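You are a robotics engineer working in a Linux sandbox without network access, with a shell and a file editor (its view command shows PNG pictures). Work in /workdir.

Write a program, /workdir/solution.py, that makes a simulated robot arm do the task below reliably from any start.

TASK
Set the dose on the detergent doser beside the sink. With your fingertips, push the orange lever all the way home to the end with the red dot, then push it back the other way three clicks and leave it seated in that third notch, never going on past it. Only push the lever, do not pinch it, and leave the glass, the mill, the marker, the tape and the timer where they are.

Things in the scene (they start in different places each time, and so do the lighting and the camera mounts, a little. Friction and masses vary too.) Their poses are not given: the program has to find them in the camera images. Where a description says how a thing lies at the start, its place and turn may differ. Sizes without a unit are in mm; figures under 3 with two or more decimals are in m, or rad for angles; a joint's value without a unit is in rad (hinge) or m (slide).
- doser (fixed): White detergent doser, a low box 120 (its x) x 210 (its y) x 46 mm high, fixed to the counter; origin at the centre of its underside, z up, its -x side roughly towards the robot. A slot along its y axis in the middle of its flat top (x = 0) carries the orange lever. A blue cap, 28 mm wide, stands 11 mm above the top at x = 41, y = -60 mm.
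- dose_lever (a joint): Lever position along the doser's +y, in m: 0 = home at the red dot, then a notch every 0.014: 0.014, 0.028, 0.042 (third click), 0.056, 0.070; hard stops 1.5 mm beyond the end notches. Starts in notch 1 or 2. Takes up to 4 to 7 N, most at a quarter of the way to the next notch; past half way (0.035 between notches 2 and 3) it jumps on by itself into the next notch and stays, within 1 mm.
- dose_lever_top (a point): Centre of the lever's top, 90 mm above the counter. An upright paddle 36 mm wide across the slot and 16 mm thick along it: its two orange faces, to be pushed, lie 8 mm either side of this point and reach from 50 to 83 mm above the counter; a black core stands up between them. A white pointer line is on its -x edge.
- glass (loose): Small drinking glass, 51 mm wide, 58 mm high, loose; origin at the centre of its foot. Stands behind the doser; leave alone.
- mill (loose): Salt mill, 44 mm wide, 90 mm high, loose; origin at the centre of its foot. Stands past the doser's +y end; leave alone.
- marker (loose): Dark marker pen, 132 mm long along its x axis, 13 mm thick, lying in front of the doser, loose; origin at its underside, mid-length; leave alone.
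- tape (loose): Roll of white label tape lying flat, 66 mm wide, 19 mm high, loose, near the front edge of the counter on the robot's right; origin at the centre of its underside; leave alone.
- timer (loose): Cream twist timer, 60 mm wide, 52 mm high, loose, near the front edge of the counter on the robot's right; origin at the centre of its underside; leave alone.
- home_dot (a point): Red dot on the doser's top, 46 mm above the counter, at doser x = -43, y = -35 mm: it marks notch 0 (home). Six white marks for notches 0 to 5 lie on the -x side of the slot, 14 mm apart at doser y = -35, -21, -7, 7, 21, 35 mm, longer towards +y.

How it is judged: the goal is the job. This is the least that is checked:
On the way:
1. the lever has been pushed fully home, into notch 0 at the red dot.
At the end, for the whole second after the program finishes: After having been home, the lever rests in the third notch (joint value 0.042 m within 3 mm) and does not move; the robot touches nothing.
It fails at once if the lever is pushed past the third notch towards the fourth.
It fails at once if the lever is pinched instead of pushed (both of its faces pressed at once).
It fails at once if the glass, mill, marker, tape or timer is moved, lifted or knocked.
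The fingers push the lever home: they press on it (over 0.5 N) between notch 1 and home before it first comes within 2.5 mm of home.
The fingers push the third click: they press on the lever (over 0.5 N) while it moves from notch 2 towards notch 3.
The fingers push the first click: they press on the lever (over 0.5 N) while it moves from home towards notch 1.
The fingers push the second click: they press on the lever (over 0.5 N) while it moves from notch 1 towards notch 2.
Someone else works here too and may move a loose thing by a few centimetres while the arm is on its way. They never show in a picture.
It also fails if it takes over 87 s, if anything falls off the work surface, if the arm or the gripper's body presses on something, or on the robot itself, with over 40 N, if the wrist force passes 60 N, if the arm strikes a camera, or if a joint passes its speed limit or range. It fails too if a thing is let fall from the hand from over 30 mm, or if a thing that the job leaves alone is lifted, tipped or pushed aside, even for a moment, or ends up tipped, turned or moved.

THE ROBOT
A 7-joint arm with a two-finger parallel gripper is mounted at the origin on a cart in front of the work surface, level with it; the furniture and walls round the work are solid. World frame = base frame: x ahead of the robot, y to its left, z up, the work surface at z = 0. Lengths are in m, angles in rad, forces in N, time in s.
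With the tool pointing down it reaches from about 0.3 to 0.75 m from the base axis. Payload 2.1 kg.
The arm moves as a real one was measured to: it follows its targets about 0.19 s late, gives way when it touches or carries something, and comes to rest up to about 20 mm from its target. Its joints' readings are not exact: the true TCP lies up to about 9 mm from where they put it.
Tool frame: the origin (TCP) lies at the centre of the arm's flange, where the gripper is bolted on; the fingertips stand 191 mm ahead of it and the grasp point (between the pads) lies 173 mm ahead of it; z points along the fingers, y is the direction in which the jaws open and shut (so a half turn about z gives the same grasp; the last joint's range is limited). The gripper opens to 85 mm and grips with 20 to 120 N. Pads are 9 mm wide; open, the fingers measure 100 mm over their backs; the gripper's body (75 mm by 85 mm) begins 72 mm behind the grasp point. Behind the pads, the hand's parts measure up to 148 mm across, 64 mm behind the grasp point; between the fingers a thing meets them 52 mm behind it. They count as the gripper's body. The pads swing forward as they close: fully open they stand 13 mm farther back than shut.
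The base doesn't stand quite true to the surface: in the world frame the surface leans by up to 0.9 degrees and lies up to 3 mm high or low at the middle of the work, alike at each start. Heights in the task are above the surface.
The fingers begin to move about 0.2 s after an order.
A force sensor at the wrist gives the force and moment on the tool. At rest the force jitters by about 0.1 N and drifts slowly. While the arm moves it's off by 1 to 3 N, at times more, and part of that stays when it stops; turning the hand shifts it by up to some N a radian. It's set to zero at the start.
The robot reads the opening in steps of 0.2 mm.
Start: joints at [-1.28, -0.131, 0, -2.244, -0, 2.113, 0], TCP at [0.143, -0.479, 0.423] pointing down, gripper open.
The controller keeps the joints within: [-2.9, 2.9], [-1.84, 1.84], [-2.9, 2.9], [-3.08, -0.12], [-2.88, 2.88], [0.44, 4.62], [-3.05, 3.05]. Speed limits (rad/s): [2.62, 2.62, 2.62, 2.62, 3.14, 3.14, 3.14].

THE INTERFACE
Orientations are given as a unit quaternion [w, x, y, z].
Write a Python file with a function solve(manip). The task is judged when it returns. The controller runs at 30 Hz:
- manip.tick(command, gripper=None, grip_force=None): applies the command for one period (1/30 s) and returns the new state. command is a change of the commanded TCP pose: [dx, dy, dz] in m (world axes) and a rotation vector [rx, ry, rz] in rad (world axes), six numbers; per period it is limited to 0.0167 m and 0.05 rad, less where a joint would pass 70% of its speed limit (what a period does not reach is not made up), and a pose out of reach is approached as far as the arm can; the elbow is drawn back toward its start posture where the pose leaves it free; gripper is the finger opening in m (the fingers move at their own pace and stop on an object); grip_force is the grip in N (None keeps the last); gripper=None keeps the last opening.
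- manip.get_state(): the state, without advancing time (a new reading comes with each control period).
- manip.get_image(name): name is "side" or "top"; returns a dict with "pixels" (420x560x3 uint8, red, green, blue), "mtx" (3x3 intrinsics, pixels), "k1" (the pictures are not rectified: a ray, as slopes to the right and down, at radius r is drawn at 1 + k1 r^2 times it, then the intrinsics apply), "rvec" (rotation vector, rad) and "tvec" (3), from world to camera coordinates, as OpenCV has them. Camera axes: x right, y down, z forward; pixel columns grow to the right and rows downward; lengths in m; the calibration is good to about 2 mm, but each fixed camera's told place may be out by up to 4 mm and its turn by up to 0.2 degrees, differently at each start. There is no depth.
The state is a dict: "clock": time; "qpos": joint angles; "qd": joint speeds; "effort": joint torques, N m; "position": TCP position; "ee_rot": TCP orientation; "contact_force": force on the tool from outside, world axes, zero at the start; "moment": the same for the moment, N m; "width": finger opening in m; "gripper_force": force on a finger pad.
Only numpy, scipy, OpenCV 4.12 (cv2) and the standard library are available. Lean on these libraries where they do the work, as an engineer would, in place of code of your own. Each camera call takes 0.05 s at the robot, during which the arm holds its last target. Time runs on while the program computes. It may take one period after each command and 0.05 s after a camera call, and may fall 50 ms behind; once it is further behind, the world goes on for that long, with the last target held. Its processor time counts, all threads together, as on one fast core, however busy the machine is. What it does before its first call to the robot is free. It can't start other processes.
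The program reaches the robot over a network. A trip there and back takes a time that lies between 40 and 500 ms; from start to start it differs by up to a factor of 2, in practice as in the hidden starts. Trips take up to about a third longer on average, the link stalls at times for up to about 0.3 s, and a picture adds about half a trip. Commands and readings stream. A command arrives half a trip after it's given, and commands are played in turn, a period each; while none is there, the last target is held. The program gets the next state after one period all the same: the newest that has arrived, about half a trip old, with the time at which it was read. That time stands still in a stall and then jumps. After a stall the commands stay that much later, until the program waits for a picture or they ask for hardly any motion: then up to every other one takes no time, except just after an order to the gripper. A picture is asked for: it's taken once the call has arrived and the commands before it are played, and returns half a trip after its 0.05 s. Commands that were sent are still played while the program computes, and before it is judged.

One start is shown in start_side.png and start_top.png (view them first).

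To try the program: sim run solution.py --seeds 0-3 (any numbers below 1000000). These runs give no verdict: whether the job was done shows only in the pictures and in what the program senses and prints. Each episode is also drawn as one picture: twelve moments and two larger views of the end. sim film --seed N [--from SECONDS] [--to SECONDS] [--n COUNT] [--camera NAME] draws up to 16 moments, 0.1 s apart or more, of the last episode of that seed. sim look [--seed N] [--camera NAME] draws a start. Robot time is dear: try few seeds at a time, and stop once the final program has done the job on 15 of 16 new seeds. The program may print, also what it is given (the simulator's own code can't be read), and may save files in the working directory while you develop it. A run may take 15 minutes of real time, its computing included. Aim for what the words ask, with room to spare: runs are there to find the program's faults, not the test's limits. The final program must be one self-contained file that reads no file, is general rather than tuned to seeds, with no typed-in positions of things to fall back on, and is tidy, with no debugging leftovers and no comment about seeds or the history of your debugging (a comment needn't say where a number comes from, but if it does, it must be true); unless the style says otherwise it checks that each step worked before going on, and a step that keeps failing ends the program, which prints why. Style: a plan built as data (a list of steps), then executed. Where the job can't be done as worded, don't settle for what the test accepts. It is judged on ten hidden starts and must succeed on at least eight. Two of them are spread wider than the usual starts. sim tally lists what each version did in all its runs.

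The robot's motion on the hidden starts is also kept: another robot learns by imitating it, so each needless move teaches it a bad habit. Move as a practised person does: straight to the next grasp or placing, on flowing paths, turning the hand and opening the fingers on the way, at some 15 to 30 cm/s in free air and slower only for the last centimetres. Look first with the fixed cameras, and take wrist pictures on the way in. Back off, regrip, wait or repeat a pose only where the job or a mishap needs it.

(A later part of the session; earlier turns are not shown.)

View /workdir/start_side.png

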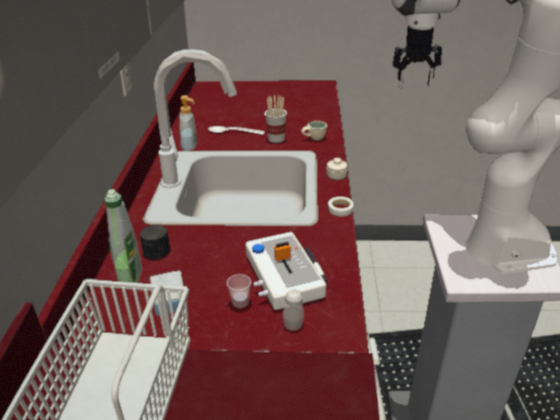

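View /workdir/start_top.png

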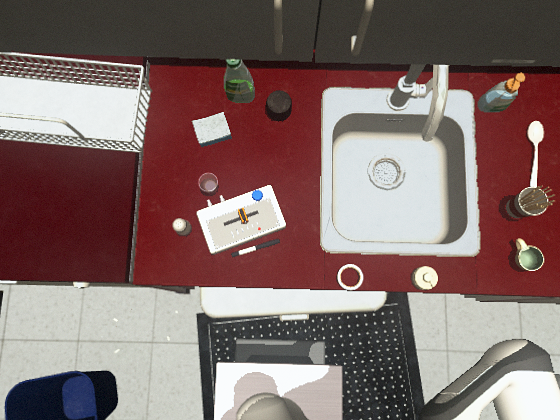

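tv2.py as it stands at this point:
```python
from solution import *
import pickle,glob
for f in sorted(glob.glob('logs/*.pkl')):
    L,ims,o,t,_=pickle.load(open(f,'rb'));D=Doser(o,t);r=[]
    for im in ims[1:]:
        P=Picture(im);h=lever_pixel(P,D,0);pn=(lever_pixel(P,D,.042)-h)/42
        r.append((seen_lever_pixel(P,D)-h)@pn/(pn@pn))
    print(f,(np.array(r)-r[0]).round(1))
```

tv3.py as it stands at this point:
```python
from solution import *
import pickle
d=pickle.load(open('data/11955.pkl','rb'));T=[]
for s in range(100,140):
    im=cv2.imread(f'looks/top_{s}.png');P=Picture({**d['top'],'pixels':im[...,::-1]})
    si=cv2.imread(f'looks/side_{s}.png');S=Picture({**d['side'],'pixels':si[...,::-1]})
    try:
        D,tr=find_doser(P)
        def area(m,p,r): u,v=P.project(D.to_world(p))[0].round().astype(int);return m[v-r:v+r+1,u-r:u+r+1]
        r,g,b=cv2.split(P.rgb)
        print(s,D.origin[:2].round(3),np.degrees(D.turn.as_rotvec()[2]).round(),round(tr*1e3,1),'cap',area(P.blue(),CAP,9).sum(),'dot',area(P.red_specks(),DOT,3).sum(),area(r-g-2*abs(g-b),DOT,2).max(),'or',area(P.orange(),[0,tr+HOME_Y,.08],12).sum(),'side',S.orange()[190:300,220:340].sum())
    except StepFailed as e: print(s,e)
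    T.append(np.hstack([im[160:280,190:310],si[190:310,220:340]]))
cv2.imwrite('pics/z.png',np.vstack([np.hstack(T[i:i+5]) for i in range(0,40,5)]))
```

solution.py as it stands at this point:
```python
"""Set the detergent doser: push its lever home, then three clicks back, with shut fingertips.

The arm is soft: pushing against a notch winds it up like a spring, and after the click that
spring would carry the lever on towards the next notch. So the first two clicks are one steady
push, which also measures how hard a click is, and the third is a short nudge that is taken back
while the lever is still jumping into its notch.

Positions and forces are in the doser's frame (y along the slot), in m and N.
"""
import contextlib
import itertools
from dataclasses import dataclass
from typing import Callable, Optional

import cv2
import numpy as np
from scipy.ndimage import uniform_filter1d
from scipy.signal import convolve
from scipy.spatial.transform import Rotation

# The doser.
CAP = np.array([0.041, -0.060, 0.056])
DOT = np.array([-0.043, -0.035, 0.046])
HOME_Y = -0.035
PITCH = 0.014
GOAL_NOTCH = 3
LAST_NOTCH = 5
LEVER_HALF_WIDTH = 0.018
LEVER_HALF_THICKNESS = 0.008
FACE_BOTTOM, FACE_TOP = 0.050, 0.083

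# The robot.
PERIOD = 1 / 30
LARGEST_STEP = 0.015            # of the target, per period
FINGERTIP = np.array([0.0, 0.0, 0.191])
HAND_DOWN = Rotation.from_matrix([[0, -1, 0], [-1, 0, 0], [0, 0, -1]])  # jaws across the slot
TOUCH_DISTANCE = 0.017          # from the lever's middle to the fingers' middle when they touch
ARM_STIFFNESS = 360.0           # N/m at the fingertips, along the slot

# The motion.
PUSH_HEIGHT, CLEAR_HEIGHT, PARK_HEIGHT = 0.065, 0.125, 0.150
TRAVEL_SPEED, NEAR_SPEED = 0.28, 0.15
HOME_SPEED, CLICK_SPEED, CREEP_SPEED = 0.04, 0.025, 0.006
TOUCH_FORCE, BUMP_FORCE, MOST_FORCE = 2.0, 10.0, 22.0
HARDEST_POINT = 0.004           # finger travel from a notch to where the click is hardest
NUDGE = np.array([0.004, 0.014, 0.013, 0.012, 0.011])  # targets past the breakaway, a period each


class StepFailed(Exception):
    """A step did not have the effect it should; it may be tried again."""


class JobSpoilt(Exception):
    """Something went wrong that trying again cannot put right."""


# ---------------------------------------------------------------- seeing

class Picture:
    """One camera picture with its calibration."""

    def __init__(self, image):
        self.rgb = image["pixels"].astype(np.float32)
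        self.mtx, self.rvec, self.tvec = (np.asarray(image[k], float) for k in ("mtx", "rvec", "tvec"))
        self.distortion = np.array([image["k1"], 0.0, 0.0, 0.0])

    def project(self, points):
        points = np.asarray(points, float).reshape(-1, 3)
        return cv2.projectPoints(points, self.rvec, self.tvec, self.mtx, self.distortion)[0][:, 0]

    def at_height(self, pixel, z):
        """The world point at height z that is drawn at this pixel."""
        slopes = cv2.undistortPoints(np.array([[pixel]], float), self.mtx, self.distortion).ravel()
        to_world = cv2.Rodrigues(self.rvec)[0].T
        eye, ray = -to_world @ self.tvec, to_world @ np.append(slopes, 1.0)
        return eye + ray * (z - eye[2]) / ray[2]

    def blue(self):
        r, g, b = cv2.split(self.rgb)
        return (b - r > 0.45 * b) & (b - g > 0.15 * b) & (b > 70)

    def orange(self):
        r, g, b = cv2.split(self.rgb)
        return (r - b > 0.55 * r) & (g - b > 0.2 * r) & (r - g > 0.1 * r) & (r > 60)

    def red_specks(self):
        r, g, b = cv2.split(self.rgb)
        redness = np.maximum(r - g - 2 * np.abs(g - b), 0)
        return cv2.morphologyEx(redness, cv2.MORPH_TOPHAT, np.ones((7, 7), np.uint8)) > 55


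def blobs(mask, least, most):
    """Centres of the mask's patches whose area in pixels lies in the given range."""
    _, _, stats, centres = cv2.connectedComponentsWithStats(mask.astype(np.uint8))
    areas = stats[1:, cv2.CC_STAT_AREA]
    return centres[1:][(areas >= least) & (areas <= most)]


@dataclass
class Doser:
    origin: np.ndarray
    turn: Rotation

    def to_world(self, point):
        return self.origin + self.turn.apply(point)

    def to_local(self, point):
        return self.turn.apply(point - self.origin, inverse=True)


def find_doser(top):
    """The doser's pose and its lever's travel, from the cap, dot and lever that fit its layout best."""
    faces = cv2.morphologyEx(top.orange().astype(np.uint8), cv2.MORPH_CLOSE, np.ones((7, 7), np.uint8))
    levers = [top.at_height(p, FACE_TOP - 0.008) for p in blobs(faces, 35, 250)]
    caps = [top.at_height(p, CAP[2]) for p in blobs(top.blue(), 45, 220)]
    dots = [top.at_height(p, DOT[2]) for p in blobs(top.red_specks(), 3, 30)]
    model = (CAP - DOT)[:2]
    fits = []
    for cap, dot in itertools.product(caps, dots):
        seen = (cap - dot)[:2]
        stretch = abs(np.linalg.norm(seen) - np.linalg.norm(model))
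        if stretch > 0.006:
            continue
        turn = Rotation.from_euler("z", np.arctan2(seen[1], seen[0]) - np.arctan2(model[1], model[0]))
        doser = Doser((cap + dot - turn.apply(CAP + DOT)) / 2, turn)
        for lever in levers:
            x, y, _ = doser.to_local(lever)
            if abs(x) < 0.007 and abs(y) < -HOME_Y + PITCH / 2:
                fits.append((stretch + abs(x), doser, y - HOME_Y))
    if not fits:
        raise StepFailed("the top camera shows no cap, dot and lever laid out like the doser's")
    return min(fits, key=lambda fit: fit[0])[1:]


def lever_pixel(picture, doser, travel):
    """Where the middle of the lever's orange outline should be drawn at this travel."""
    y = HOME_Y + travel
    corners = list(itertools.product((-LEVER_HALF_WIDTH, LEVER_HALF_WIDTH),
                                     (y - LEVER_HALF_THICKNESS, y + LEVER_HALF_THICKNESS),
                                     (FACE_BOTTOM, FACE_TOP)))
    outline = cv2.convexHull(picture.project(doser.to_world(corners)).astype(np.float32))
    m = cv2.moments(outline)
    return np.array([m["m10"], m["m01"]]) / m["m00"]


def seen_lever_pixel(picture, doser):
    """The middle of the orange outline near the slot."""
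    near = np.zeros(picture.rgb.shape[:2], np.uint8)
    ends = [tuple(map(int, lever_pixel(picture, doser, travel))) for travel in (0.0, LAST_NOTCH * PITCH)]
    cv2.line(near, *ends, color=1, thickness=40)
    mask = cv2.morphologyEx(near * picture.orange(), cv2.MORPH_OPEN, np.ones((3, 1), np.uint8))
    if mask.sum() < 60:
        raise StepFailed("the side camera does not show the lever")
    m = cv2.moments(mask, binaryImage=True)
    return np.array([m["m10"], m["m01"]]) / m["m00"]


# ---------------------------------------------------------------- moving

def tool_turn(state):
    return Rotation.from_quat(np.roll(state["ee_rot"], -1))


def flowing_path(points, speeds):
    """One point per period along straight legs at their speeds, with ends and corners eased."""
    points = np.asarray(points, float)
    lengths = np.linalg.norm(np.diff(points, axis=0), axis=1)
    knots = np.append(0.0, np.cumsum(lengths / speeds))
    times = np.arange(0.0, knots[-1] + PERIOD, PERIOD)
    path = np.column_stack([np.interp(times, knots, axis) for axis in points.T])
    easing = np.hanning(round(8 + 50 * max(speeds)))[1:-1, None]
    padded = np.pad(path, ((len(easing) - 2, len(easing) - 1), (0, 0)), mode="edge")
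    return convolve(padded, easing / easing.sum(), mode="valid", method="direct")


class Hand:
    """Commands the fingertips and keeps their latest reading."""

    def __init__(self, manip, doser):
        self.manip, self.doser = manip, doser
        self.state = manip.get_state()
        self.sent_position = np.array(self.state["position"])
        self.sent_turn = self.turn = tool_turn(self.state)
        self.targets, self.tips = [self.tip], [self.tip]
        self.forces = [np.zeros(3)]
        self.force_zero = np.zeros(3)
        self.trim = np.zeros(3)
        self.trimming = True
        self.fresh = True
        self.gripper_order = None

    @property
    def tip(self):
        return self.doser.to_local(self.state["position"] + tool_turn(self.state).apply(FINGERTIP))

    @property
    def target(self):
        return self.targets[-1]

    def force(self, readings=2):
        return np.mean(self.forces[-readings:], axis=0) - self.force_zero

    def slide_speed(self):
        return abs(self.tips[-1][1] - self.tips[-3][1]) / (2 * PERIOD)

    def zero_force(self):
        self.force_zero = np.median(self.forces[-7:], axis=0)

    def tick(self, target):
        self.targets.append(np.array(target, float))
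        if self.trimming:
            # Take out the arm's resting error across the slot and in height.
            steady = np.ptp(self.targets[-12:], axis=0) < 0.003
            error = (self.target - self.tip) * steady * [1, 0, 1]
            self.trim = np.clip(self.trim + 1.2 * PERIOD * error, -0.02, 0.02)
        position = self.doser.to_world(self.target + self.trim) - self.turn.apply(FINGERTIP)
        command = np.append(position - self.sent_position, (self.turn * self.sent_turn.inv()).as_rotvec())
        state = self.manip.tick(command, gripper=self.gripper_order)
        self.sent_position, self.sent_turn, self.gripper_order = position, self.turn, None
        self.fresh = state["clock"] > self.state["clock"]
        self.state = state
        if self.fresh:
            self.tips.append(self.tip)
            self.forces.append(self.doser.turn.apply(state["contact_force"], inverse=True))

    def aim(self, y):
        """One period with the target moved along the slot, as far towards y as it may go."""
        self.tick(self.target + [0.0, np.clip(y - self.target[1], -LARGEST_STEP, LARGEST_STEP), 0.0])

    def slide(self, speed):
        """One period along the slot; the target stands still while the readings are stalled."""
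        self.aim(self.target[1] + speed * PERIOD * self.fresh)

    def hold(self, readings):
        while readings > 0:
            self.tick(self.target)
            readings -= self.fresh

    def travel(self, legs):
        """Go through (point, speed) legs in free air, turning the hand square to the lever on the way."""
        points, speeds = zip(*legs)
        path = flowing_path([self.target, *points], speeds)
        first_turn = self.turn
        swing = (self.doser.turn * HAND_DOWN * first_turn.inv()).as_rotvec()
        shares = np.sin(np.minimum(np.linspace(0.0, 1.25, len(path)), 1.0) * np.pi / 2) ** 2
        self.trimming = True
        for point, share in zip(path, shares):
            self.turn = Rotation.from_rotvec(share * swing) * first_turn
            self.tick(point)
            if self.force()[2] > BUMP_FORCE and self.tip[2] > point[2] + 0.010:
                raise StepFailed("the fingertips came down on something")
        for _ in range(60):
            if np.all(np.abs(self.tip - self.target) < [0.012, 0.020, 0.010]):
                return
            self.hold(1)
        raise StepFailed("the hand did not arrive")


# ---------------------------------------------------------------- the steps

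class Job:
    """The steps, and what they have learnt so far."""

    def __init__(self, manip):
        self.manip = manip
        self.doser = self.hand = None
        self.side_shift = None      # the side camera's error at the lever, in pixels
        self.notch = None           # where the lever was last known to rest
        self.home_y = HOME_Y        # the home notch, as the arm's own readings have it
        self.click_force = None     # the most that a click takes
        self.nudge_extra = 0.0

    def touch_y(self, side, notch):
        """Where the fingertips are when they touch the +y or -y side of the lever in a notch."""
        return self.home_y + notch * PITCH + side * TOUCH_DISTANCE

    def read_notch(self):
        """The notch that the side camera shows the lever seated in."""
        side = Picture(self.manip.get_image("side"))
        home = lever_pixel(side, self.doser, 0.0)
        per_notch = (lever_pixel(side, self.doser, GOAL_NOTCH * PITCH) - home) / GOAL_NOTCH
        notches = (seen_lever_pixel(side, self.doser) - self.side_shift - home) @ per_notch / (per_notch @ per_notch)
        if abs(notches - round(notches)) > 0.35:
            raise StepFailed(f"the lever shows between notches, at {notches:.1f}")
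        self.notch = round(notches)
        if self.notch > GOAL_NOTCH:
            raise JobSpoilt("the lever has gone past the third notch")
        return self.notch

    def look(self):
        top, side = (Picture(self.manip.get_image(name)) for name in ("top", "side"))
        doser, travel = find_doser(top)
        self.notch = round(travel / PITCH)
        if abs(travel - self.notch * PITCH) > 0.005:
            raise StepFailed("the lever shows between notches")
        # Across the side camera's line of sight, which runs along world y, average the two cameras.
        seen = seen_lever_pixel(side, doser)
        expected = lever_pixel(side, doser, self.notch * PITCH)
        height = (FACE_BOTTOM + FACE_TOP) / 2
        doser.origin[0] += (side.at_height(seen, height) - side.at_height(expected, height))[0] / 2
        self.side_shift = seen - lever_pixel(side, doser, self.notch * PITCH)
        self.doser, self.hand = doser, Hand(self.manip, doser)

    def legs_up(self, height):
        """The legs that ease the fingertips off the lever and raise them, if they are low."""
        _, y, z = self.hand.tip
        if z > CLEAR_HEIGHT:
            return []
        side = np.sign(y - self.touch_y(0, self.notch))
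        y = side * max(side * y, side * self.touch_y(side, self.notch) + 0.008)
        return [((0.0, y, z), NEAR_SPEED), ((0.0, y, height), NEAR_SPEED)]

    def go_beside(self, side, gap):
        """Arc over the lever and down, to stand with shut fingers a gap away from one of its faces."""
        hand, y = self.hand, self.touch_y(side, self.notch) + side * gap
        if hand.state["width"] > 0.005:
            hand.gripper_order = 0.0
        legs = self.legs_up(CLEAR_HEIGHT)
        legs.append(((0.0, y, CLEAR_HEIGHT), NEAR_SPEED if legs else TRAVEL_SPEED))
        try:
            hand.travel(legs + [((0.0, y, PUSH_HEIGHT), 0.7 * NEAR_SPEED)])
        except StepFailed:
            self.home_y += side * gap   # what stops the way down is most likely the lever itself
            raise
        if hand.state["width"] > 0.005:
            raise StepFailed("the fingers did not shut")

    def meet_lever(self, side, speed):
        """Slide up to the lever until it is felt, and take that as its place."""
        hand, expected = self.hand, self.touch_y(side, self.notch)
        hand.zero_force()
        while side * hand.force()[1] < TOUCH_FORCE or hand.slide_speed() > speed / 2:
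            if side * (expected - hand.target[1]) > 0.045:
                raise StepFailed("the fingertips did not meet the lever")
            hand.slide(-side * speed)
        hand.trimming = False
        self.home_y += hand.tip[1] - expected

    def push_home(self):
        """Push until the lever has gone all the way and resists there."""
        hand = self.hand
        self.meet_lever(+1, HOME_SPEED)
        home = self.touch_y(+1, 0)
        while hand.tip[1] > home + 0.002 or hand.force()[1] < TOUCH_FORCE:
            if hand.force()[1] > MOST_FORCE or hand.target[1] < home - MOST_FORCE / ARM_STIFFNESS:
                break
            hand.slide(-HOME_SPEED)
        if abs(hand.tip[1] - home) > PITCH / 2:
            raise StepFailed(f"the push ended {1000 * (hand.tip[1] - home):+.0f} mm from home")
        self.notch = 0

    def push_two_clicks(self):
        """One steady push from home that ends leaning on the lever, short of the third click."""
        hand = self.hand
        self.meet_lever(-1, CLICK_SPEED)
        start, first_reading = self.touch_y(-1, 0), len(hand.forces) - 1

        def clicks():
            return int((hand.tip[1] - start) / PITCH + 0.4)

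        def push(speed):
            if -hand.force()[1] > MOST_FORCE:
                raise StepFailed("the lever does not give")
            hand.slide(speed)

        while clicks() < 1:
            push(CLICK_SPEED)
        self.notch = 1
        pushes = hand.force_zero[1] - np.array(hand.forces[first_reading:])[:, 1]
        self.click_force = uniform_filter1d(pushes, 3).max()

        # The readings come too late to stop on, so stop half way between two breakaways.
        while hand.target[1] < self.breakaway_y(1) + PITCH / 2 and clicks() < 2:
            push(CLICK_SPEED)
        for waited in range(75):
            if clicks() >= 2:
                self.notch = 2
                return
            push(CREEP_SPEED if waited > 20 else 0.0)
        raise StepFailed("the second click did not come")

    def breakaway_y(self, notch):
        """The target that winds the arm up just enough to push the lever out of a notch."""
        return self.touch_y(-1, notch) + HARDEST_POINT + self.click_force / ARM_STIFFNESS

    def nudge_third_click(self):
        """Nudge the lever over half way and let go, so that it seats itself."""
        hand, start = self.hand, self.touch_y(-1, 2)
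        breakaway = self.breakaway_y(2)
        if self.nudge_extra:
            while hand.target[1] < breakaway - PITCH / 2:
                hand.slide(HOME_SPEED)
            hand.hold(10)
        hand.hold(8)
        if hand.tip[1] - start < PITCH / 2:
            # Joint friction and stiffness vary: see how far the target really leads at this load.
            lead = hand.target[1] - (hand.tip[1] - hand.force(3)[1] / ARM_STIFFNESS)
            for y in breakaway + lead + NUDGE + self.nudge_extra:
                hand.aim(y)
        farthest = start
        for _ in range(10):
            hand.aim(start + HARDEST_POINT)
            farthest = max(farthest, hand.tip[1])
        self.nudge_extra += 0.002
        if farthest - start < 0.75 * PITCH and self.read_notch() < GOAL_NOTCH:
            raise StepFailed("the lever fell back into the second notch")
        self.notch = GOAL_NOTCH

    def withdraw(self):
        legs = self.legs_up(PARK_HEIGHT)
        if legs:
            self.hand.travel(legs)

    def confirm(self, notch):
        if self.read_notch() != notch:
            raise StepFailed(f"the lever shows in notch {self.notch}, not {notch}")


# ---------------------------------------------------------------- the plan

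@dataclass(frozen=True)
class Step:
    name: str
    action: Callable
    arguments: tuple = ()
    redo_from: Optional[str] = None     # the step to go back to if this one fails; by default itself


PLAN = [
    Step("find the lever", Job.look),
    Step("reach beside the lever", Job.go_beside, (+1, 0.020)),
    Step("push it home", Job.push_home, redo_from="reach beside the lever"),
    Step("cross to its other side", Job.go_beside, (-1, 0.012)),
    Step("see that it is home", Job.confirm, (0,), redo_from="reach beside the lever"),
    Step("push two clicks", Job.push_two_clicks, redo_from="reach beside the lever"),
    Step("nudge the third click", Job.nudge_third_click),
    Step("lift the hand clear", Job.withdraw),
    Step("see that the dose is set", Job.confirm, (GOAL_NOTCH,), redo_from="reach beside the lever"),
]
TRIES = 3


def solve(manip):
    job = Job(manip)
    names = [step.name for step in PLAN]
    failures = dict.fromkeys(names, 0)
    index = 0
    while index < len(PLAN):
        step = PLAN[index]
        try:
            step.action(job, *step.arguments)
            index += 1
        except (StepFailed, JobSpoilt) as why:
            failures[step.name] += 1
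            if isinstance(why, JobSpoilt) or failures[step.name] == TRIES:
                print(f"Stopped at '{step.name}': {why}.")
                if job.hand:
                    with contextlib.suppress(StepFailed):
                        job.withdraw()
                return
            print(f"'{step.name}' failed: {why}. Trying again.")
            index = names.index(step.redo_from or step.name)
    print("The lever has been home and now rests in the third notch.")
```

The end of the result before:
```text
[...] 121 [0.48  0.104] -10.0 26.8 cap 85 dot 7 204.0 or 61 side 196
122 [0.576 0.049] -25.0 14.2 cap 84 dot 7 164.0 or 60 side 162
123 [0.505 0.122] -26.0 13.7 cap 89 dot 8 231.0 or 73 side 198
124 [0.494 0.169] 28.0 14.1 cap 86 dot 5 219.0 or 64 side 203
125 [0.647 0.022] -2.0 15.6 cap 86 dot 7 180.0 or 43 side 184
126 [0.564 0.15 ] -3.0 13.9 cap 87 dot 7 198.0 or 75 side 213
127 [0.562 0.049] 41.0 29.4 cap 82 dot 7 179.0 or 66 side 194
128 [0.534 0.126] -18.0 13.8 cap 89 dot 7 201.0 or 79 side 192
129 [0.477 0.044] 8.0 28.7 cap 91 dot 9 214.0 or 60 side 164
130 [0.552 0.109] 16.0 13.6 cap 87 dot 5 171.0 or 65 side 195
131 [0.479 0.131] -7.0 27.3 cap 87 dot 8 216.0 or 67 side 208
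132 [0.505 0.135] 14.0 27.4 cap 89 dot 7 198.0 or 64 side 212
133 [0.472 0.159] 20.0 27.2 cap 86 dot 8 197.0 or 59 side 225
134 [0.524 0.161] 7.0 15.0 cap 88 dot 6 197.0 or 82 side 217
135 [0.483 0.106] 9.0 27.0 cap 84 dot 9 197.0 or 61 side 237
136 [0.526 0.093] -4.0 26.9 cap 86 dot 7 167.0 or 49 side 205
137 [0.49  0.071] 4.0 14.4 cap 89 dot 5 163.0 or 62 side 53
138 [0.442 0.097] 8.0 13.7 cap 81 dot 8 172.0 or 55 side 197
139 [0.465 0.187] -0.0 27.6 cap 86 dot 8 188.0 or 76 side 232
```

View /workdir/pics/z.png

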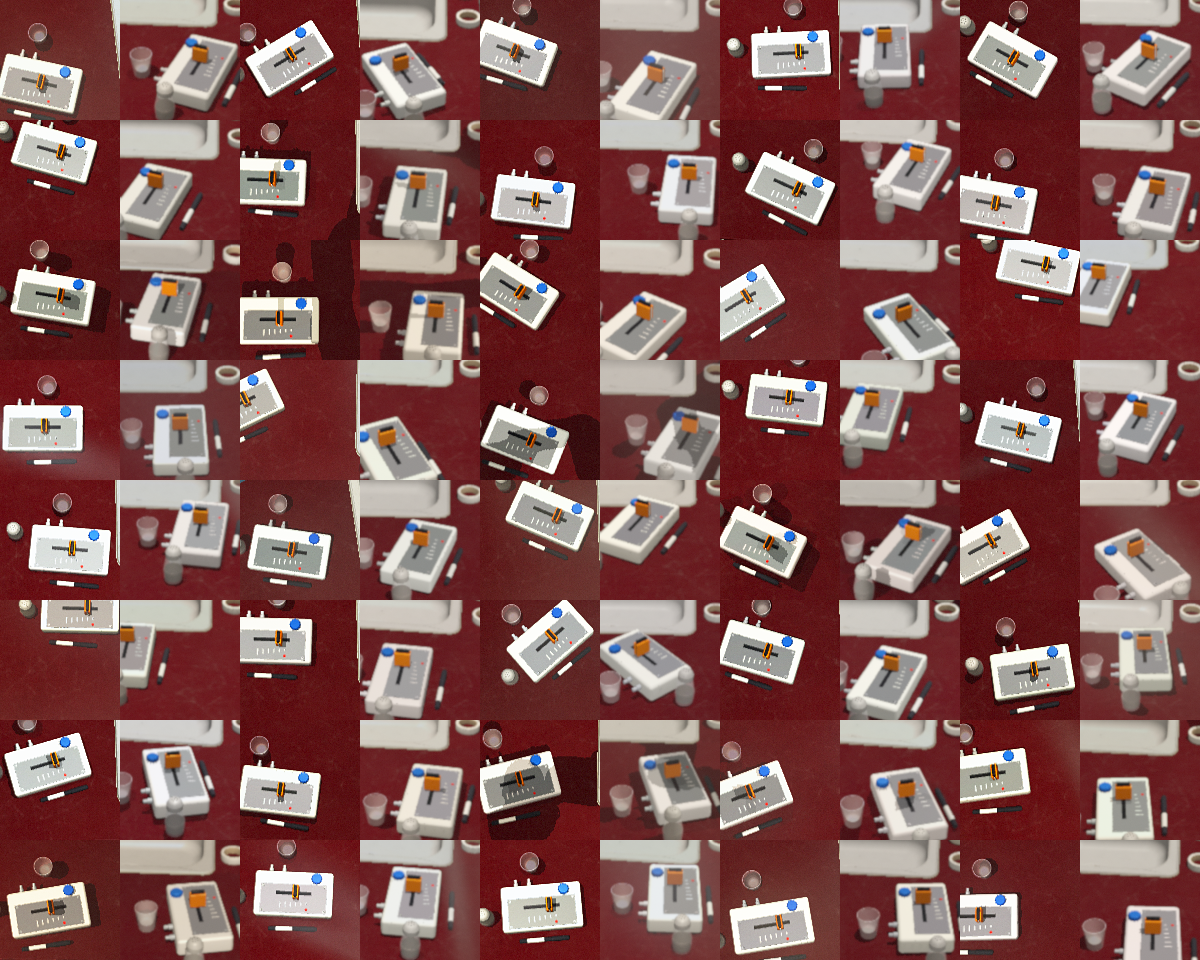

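```bash
cd /workdir; python3 - <<'E'
s=open('solution.py').read()
def rep(a,b):
    global s
    assert s.count(a)==1,a
    s=s.replace(a,b)
rep("    def blue(self):","    # Colours are judged by differences between channels, which glare leaves alone.\n\n    def blue(self):")
rep("(b - r > 0.45 * b) & (b - g > 0.15 * b) & (b > 70)","(b - r > 60) & (b - g > 25)")
rep("def orange(self)","def orangeness(self)")
rep("(r - b > 0.55 * r) & (g - b > 0.2 * r) & (r - g > 0.1 * r) & (r > 60)","np.minimum(1.5 * (r - g), g - b)")
rep("top.orange().astype","(top.orangeness() > 40).astype")
rep("blobs(top.red_specks(), 3, 30)","blobs(top.red_specks(), 2, 30)")
a=s.index("    mask = cv2.morphologyEx(near");b=s.index("    m = cv2.moments(mask")
s=s[:a]+'''    orangeness = near * cv2.GaussianBlur(picture.orangeness(), (3, 3), 0)
    ground, full = np.percentile(orangeness[near > 0], [50, 97])
    if full - ground < 15:
        raise StepFailed("the side camera does not show the lever")
    cover = np.clip(((orangeness - ground) / (full - ground) - 0.35) / 0.3, 0.0, 1.0)
'''+s[b:]
rep("cv2.moments(mask, binaryImage=True)","cv2.moments(cover)")
open('solution.py','w').write(s)
E
python3 tv2.py
cat > tv3.py <<'E'
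from solution import *
import pickle
d=pickle.load(open('data/11955.pkl','rb'));T=[]
for s in range(100,140):
    im=cv2.imread(f'looks/top_{s}.png');P=Picture({**d['top'],'pixels':im[...,::-1]})
    si=cv2.imread(f'looks/side_{s}.png');S=Picture({**d['side'],'pixels':si[...,::-1]})
    try:
        D,tr=find_doser(P)
        def area(m,p,r): u,v=P.project(D.to_world(p))[0].round().astype(int);return m[v-r:v+r+1,u-r:u+r+1]
        o=area(P.orangeness(),[0,tr+HOME_Y,.08],12)
        so=cv2.GaussianBlur(S.orangeness(),(3,3),0);v,u=np.unravel_index(cv2.blur(so,(11,11))[190:310,200:330].argmax(),(120,130));w=so[190+v-23:190+v+23,200+u-22:200+u+22]
        g,f=np.percentile(w,[50,97])
        print(s,np.degrees(D.turn.as_rotvec()[2]).round(),round(tr*1e3,1),'cap',area(P.blue(),CAP,9).sum(),'or',(o>40).sum(),np.percentile(o,[50,75,95]).round(),'side',g.round(),f.round(),(w>g+.35*(f-g)).sum())
    except StepFailed as e: print(s,e)
E
python3 tv3.py
```

```text
logs/11955.pkl [  0.  -26.1  16. ]
logs/59585.pkl [  0.  -14.3  27.9]
logs/6592.pkl [  0.  -27.5  14.8]
logs/71077.pkl [  0.  -26.7  15.9]
100 -14.0 29.1 cap 85 or 47 [ 7.  9. 77.] side 2.0 68.0 217
101 31.0 27.3 cap 89 or 48 [  0.   3. 103.] side 2.0 57.0 221
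102 -21.0 29.1 cap 88 or 41 [ 2.  3. 53.] side 3.0 48.0 225
103 2.0 14.3 cap 90 or 50 [-2.  1. 58.] side 0.0 68.0 199
104 -31.0 28.6 cap 91 or 73 [-3.  2. 98.] side 0.0 72.0 206
105 -17.0 15.3 cap 91 or 46 [-2.  0. 83.] side 3.0 59.0 209
106 -4.0 13.1 cap 93 or 64 [-8.  2. 80.] side 3.0 64.0 227
107 -8.0 28.2 cap 95 or 50 [ 2.  4. 94.] side -0.0 79.0 216
108 -26.0 14.7 cap 96 or 61 [-2.  0. 83.] side 5.0 88.0 186
109 -12.0 28.8 cap 98 or 60 [ 3.  6. 88.] side 1.0 64.0 231
110 -11.0 14.6 cap 94 or 55 [-3.  2. 79.] side 6.0 121.0 198
111 -1.0 28.8 cap 97 or 67 [  4.   9. 109.] side 7.0 67.0 235
112 -34.0 13.9 cap 88 or 77 [ 0.  3. 91.] side 3.0 81.0 218
113 31.0 13.6 cap 89 or 48 [-3.  0. 79.] side -2.0 59.0 242
114 -13.0 14.4 cap 96 or 49 [ 0.  3. 70.] side -3.0 80.0 187
115 -1.0 29.2 cap 96 or 40 [-4. -3. 57.] side -1.0 41.0 235
116 26.0 14.2 cap 95 or 48 [ 3.  8. 91.] side 2.0 76.0 260
117 -22.0 13.3 cap 89 or 59 [ 0.  2. 64.] side 4.0 60.0 208
118 -8.0 27.1 cap 91 or 49 [-2.  0. 91.] side -0.0 73.0 202
119 -15.0 29.3 cap 94 or 45 [-8. -2. 88.] side 2.0 67.0 193
120 -6.0 27.8 cap 95 or 48 [-4. -2. 63.] side 0.0 68.0 206
121 -10.0 27.8 cap 89 or 47 [-8.  0. 75.] side -0.0 76.0 213
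122 -25.0 15.0 cap 89 or 40 [ 0.  2. 55.] side 7.0 63.0 169
123 -26.0 14.1 cap 93 or 68 [-3.  4. 66.] side -1.0 98.0 200
124 28.0 14.1 cap 89 or 57 [ 4.  9. 94.] side 7.0 53.0 242
125 -2.0 16.0 cap 90 or 41 [ 8. 11. 82.] side -1.0 64.0 198
126 -3.0 14.5 cap 95 or 62 [ 0.  3. 93.] side 1.0 91.0 224
127 41.0 28.9 cap 86 or 61 [-3.  0. 87.] side 4.0 79.0 196
128 -18.0 14.4 cap 91 or 65 [ -2.   0. 106.] side -0.0 62.0 213
129 8.0 28.8 cap 94 or 46 [ 0.  2. 83.] side 3.0 48.0 213
130 15.0 13.8 cap 90 or 46 [-6. -2. 72.] side -2.0 62.0 217
131 -7.0 28.8 cap 89 or 46 [ 1.  3. 79.] side 1.0 76.0 230
132 14.0 27.0 cap 93 or 46 [ 2. 14. 56.] side 4.0 55.0 227
133 20.0 27.2 cap 88 or 50 [ 3.  5. 68.] side 3.0 74.0 233
134 7.0 15.5 cap 92 or 63 [-2.  2. 86.] side -0.0 69.0 248
135 9.0 27.3 cap 85 or 39 [10. 14. 50.] side 8.0 91.0 230
136 -4.0 28.0 cap 89 or 42 [-1.  1. 64.] side -2.0 78.0 213
137 4.0 14.6 cap 92 or 54 [-2.  2. 73.] side 2.0 33.0 236
138 8.0 13.7 cap 90 or 52 [ 3.  5. 65.] side 4.0 56.0 207
139 0.0 28.6 cap 91 or 55 [ 2.  4. 64.] side 2.0 69.0 236
```

```bash
cd /workdir; python3 - <<'E'
s=open('solution.py').read()
def rep(a,b):
    global s
    assert s.count(a)==1,a
    s=s.replace(a,b)
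rep("orangeness() > 40","orangeness() > 28")
rep("blobs(faces, 35, 250)","blobs(faces, 25, 250)")
rep("- 0.35) / 0.3,","- 0.25) / 0.25,")
rep("        self.nudge_extra = 0.0\n","""        self.nudge_extra = 0.0      # how much farther to nudge after one that fell short
        self.pushed_to = 0.0        # the farthest from home that the fingers have pushed
        self.seen_at = None         # the lever's travel in the last side picture
""")
rep('''        per_notch = (lever_pixel(side, self.doser, GOAL_NOTCH * PITCH) - home) / GOAL_NOTCH
        notches = (seen_lever_pixel(side, self.doser) - self.side_shift - home) @ per_notch / (per_notch @ per_notch)
        if abs(notches - round(notches)) > 0.35:
            raise StepFailed(f"the lever shows between notches, at {notches:.1f}")
        self.notch = round(notches)
''','''        along = (lever_pixel(side, self.doser, GOAL_NOTCH * PITCH) - home) / (GOAL_NOTCH * PITCH)
        self.seen_at = (seen_lever_pixel(side, self.doser) - self.side_shift - home) @ along / (along @ along)
        self.notch = round(self.seen_at / PITCH)
''')
rep('''        farthest = start
''','')
rep("farthest = max(farthest, hand.tip[1])","self.pushed_to = max(self.pushed_to, hand.tip[1] - self.touch_y(-1, 0))")
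rep("if farthest - start < 0.75 * PITCH and","if self.pushed_to < (GOAL_NOTCH - 0.25) * PITCH and")
rep("for _ in range(10):","for _ in range(12):")
rep('''    print("The lever has been home and now rests in the third notch.")''','''    print(f"Dose set: from home the fingers pushed {1000 * job.pushed_to:.1f} mm, "
          f"and the lever shows in the third notch, at {1000 * job.seen_at:.0f} mm.")''')
open('solution.py','w').write(s)
E
python3 tv2.py; python3 tv3.py | awk '{printf "%s ",$3}'; echo; sh mk.sh; for s in 137 127 125 116; do sim run dbg.py --seeds $s; done
```

```text
logs/11955.pkl [  0.  -26.6  15.8]
logs/59585.pkl [  0.  -14.3  27.8]
logs/6592.pkl [  0.  -27.5  14.5]
logs/71077.pkl [  0.  -26.7  15.7]
29.3 27.3 26.9 14.1 28.3 14.5 12.9 28.2 14.4 28.5 14.3 29.3 13.8 13.8 14.5 29.2 14.3 13.1 26.6 28.6 27.7 27.1 14.5 13.8 14.0 15.7 14.3 29.2 14.0 28.6 13.4 28.3 27.0 26.9 15.0 27.1 27.8 14.5 13.7 27.6 
seed 137: ran (14.67 s)
  peaks (forces smoothed over 0.04 s; joint_speed as a share of its limit): {'wrist_N': 17.3, 'joint_speed': 0.29}
  printed:
    Dose set: from home the fingers pushed 42.2 mm, and the lever shows in the third notch, at 42 mm.
    38101 [0.488 0.074] yaw 4 click 11.6 N yerr -4.7 finger max 42.2 xz [-4.  64.9] seen [13.7, -0.8, 42.2]
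seed 137 drawn, picture: /workdir/pics/film_11_137.png
1 run
seed 127: ran (15.24 s)
  peaks (forces smoothed over 0.04 s; joint_speed as a share of its limit): {'wrist_N': 15.22, 'joint_speed': 0.23}
  printed:
    Dose set: from home the fingers pushed 41.2 mm, and the lever shows in the third notch, at 42 mm.
    3927 [0.558 0.056] yaw 42 click 10.9 N yerr -6.2 finger max 41.2 xz [ 6.8 62.6] seen [27.8, 0.0, 41.8]
seed 127 drawn, picture: /workdir/pics/film_12_127.png
1 run
seed 125: ran (14.59 s)
  peaks (forces smoothed over 0.04 s; joint_speed as a share of its limit): {'wrist_N': 12.96, 'joint_speed': 0.27}
  printed:
    Dose set: from home the fingers pushed 41.6 mm, and the lever shows in the third notch, at 41 mm.
    63878 [0.635 0.037] yaw -1 click 8.8 N yerr -2.5 finger max 41.6 xz [-4.2 64.7] seen [13.8, -2.5, 41.0]
seed 125 drawn, picture: /workdir/pics/film_13_125.png
1 run
seed 116: ran (15.43 s)
  peaks (forces smoothed over 0.04 s; joint_speed as a share of its limit): {'wrist_N': 14.09, 'joint_speed': 0.28}
  printed:
    Dose set: from home the fingers pushed 41.4 mm, and the lever shows in the third notch, at 43 mm.
    447526 [0.562 0.211] yaw 28 click 8.4 N yerr -4.3 finger max 41.4 xz [ 1.  62.7] seen [13.7, 0.2, 43.1]
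seed 116 drawn, picture: /workdir/pics/film_14_116.png
1 run
```

```bash
cd /workdir; (cat dbg.py; echo "NUDGE=NUDGE-0.0055") > weak.py; sim run weak.py --seeds 4
```

```text
seed 4: ran (15.85 s)
  peaks (forces smoothed over 0.04 s; joint_speed as a share of its limit): {'wrist_N': 15.83, 'joint_speed': 0.38}
  printed:
    Dose set: from home the fingers pushed 34.0 mm, and the lever shows in the third notch, at 38 mm.
    29059 [0.568 0.075] yaw -41 click 10.0 N yerr 2.8 finger max 34.0 xz [-1.1 66.3] seen [27.8, 1.2, 37.3, 37.5]
seed 4 drawn, picture: /workdir/pics/film_15_4.png
1 run
```

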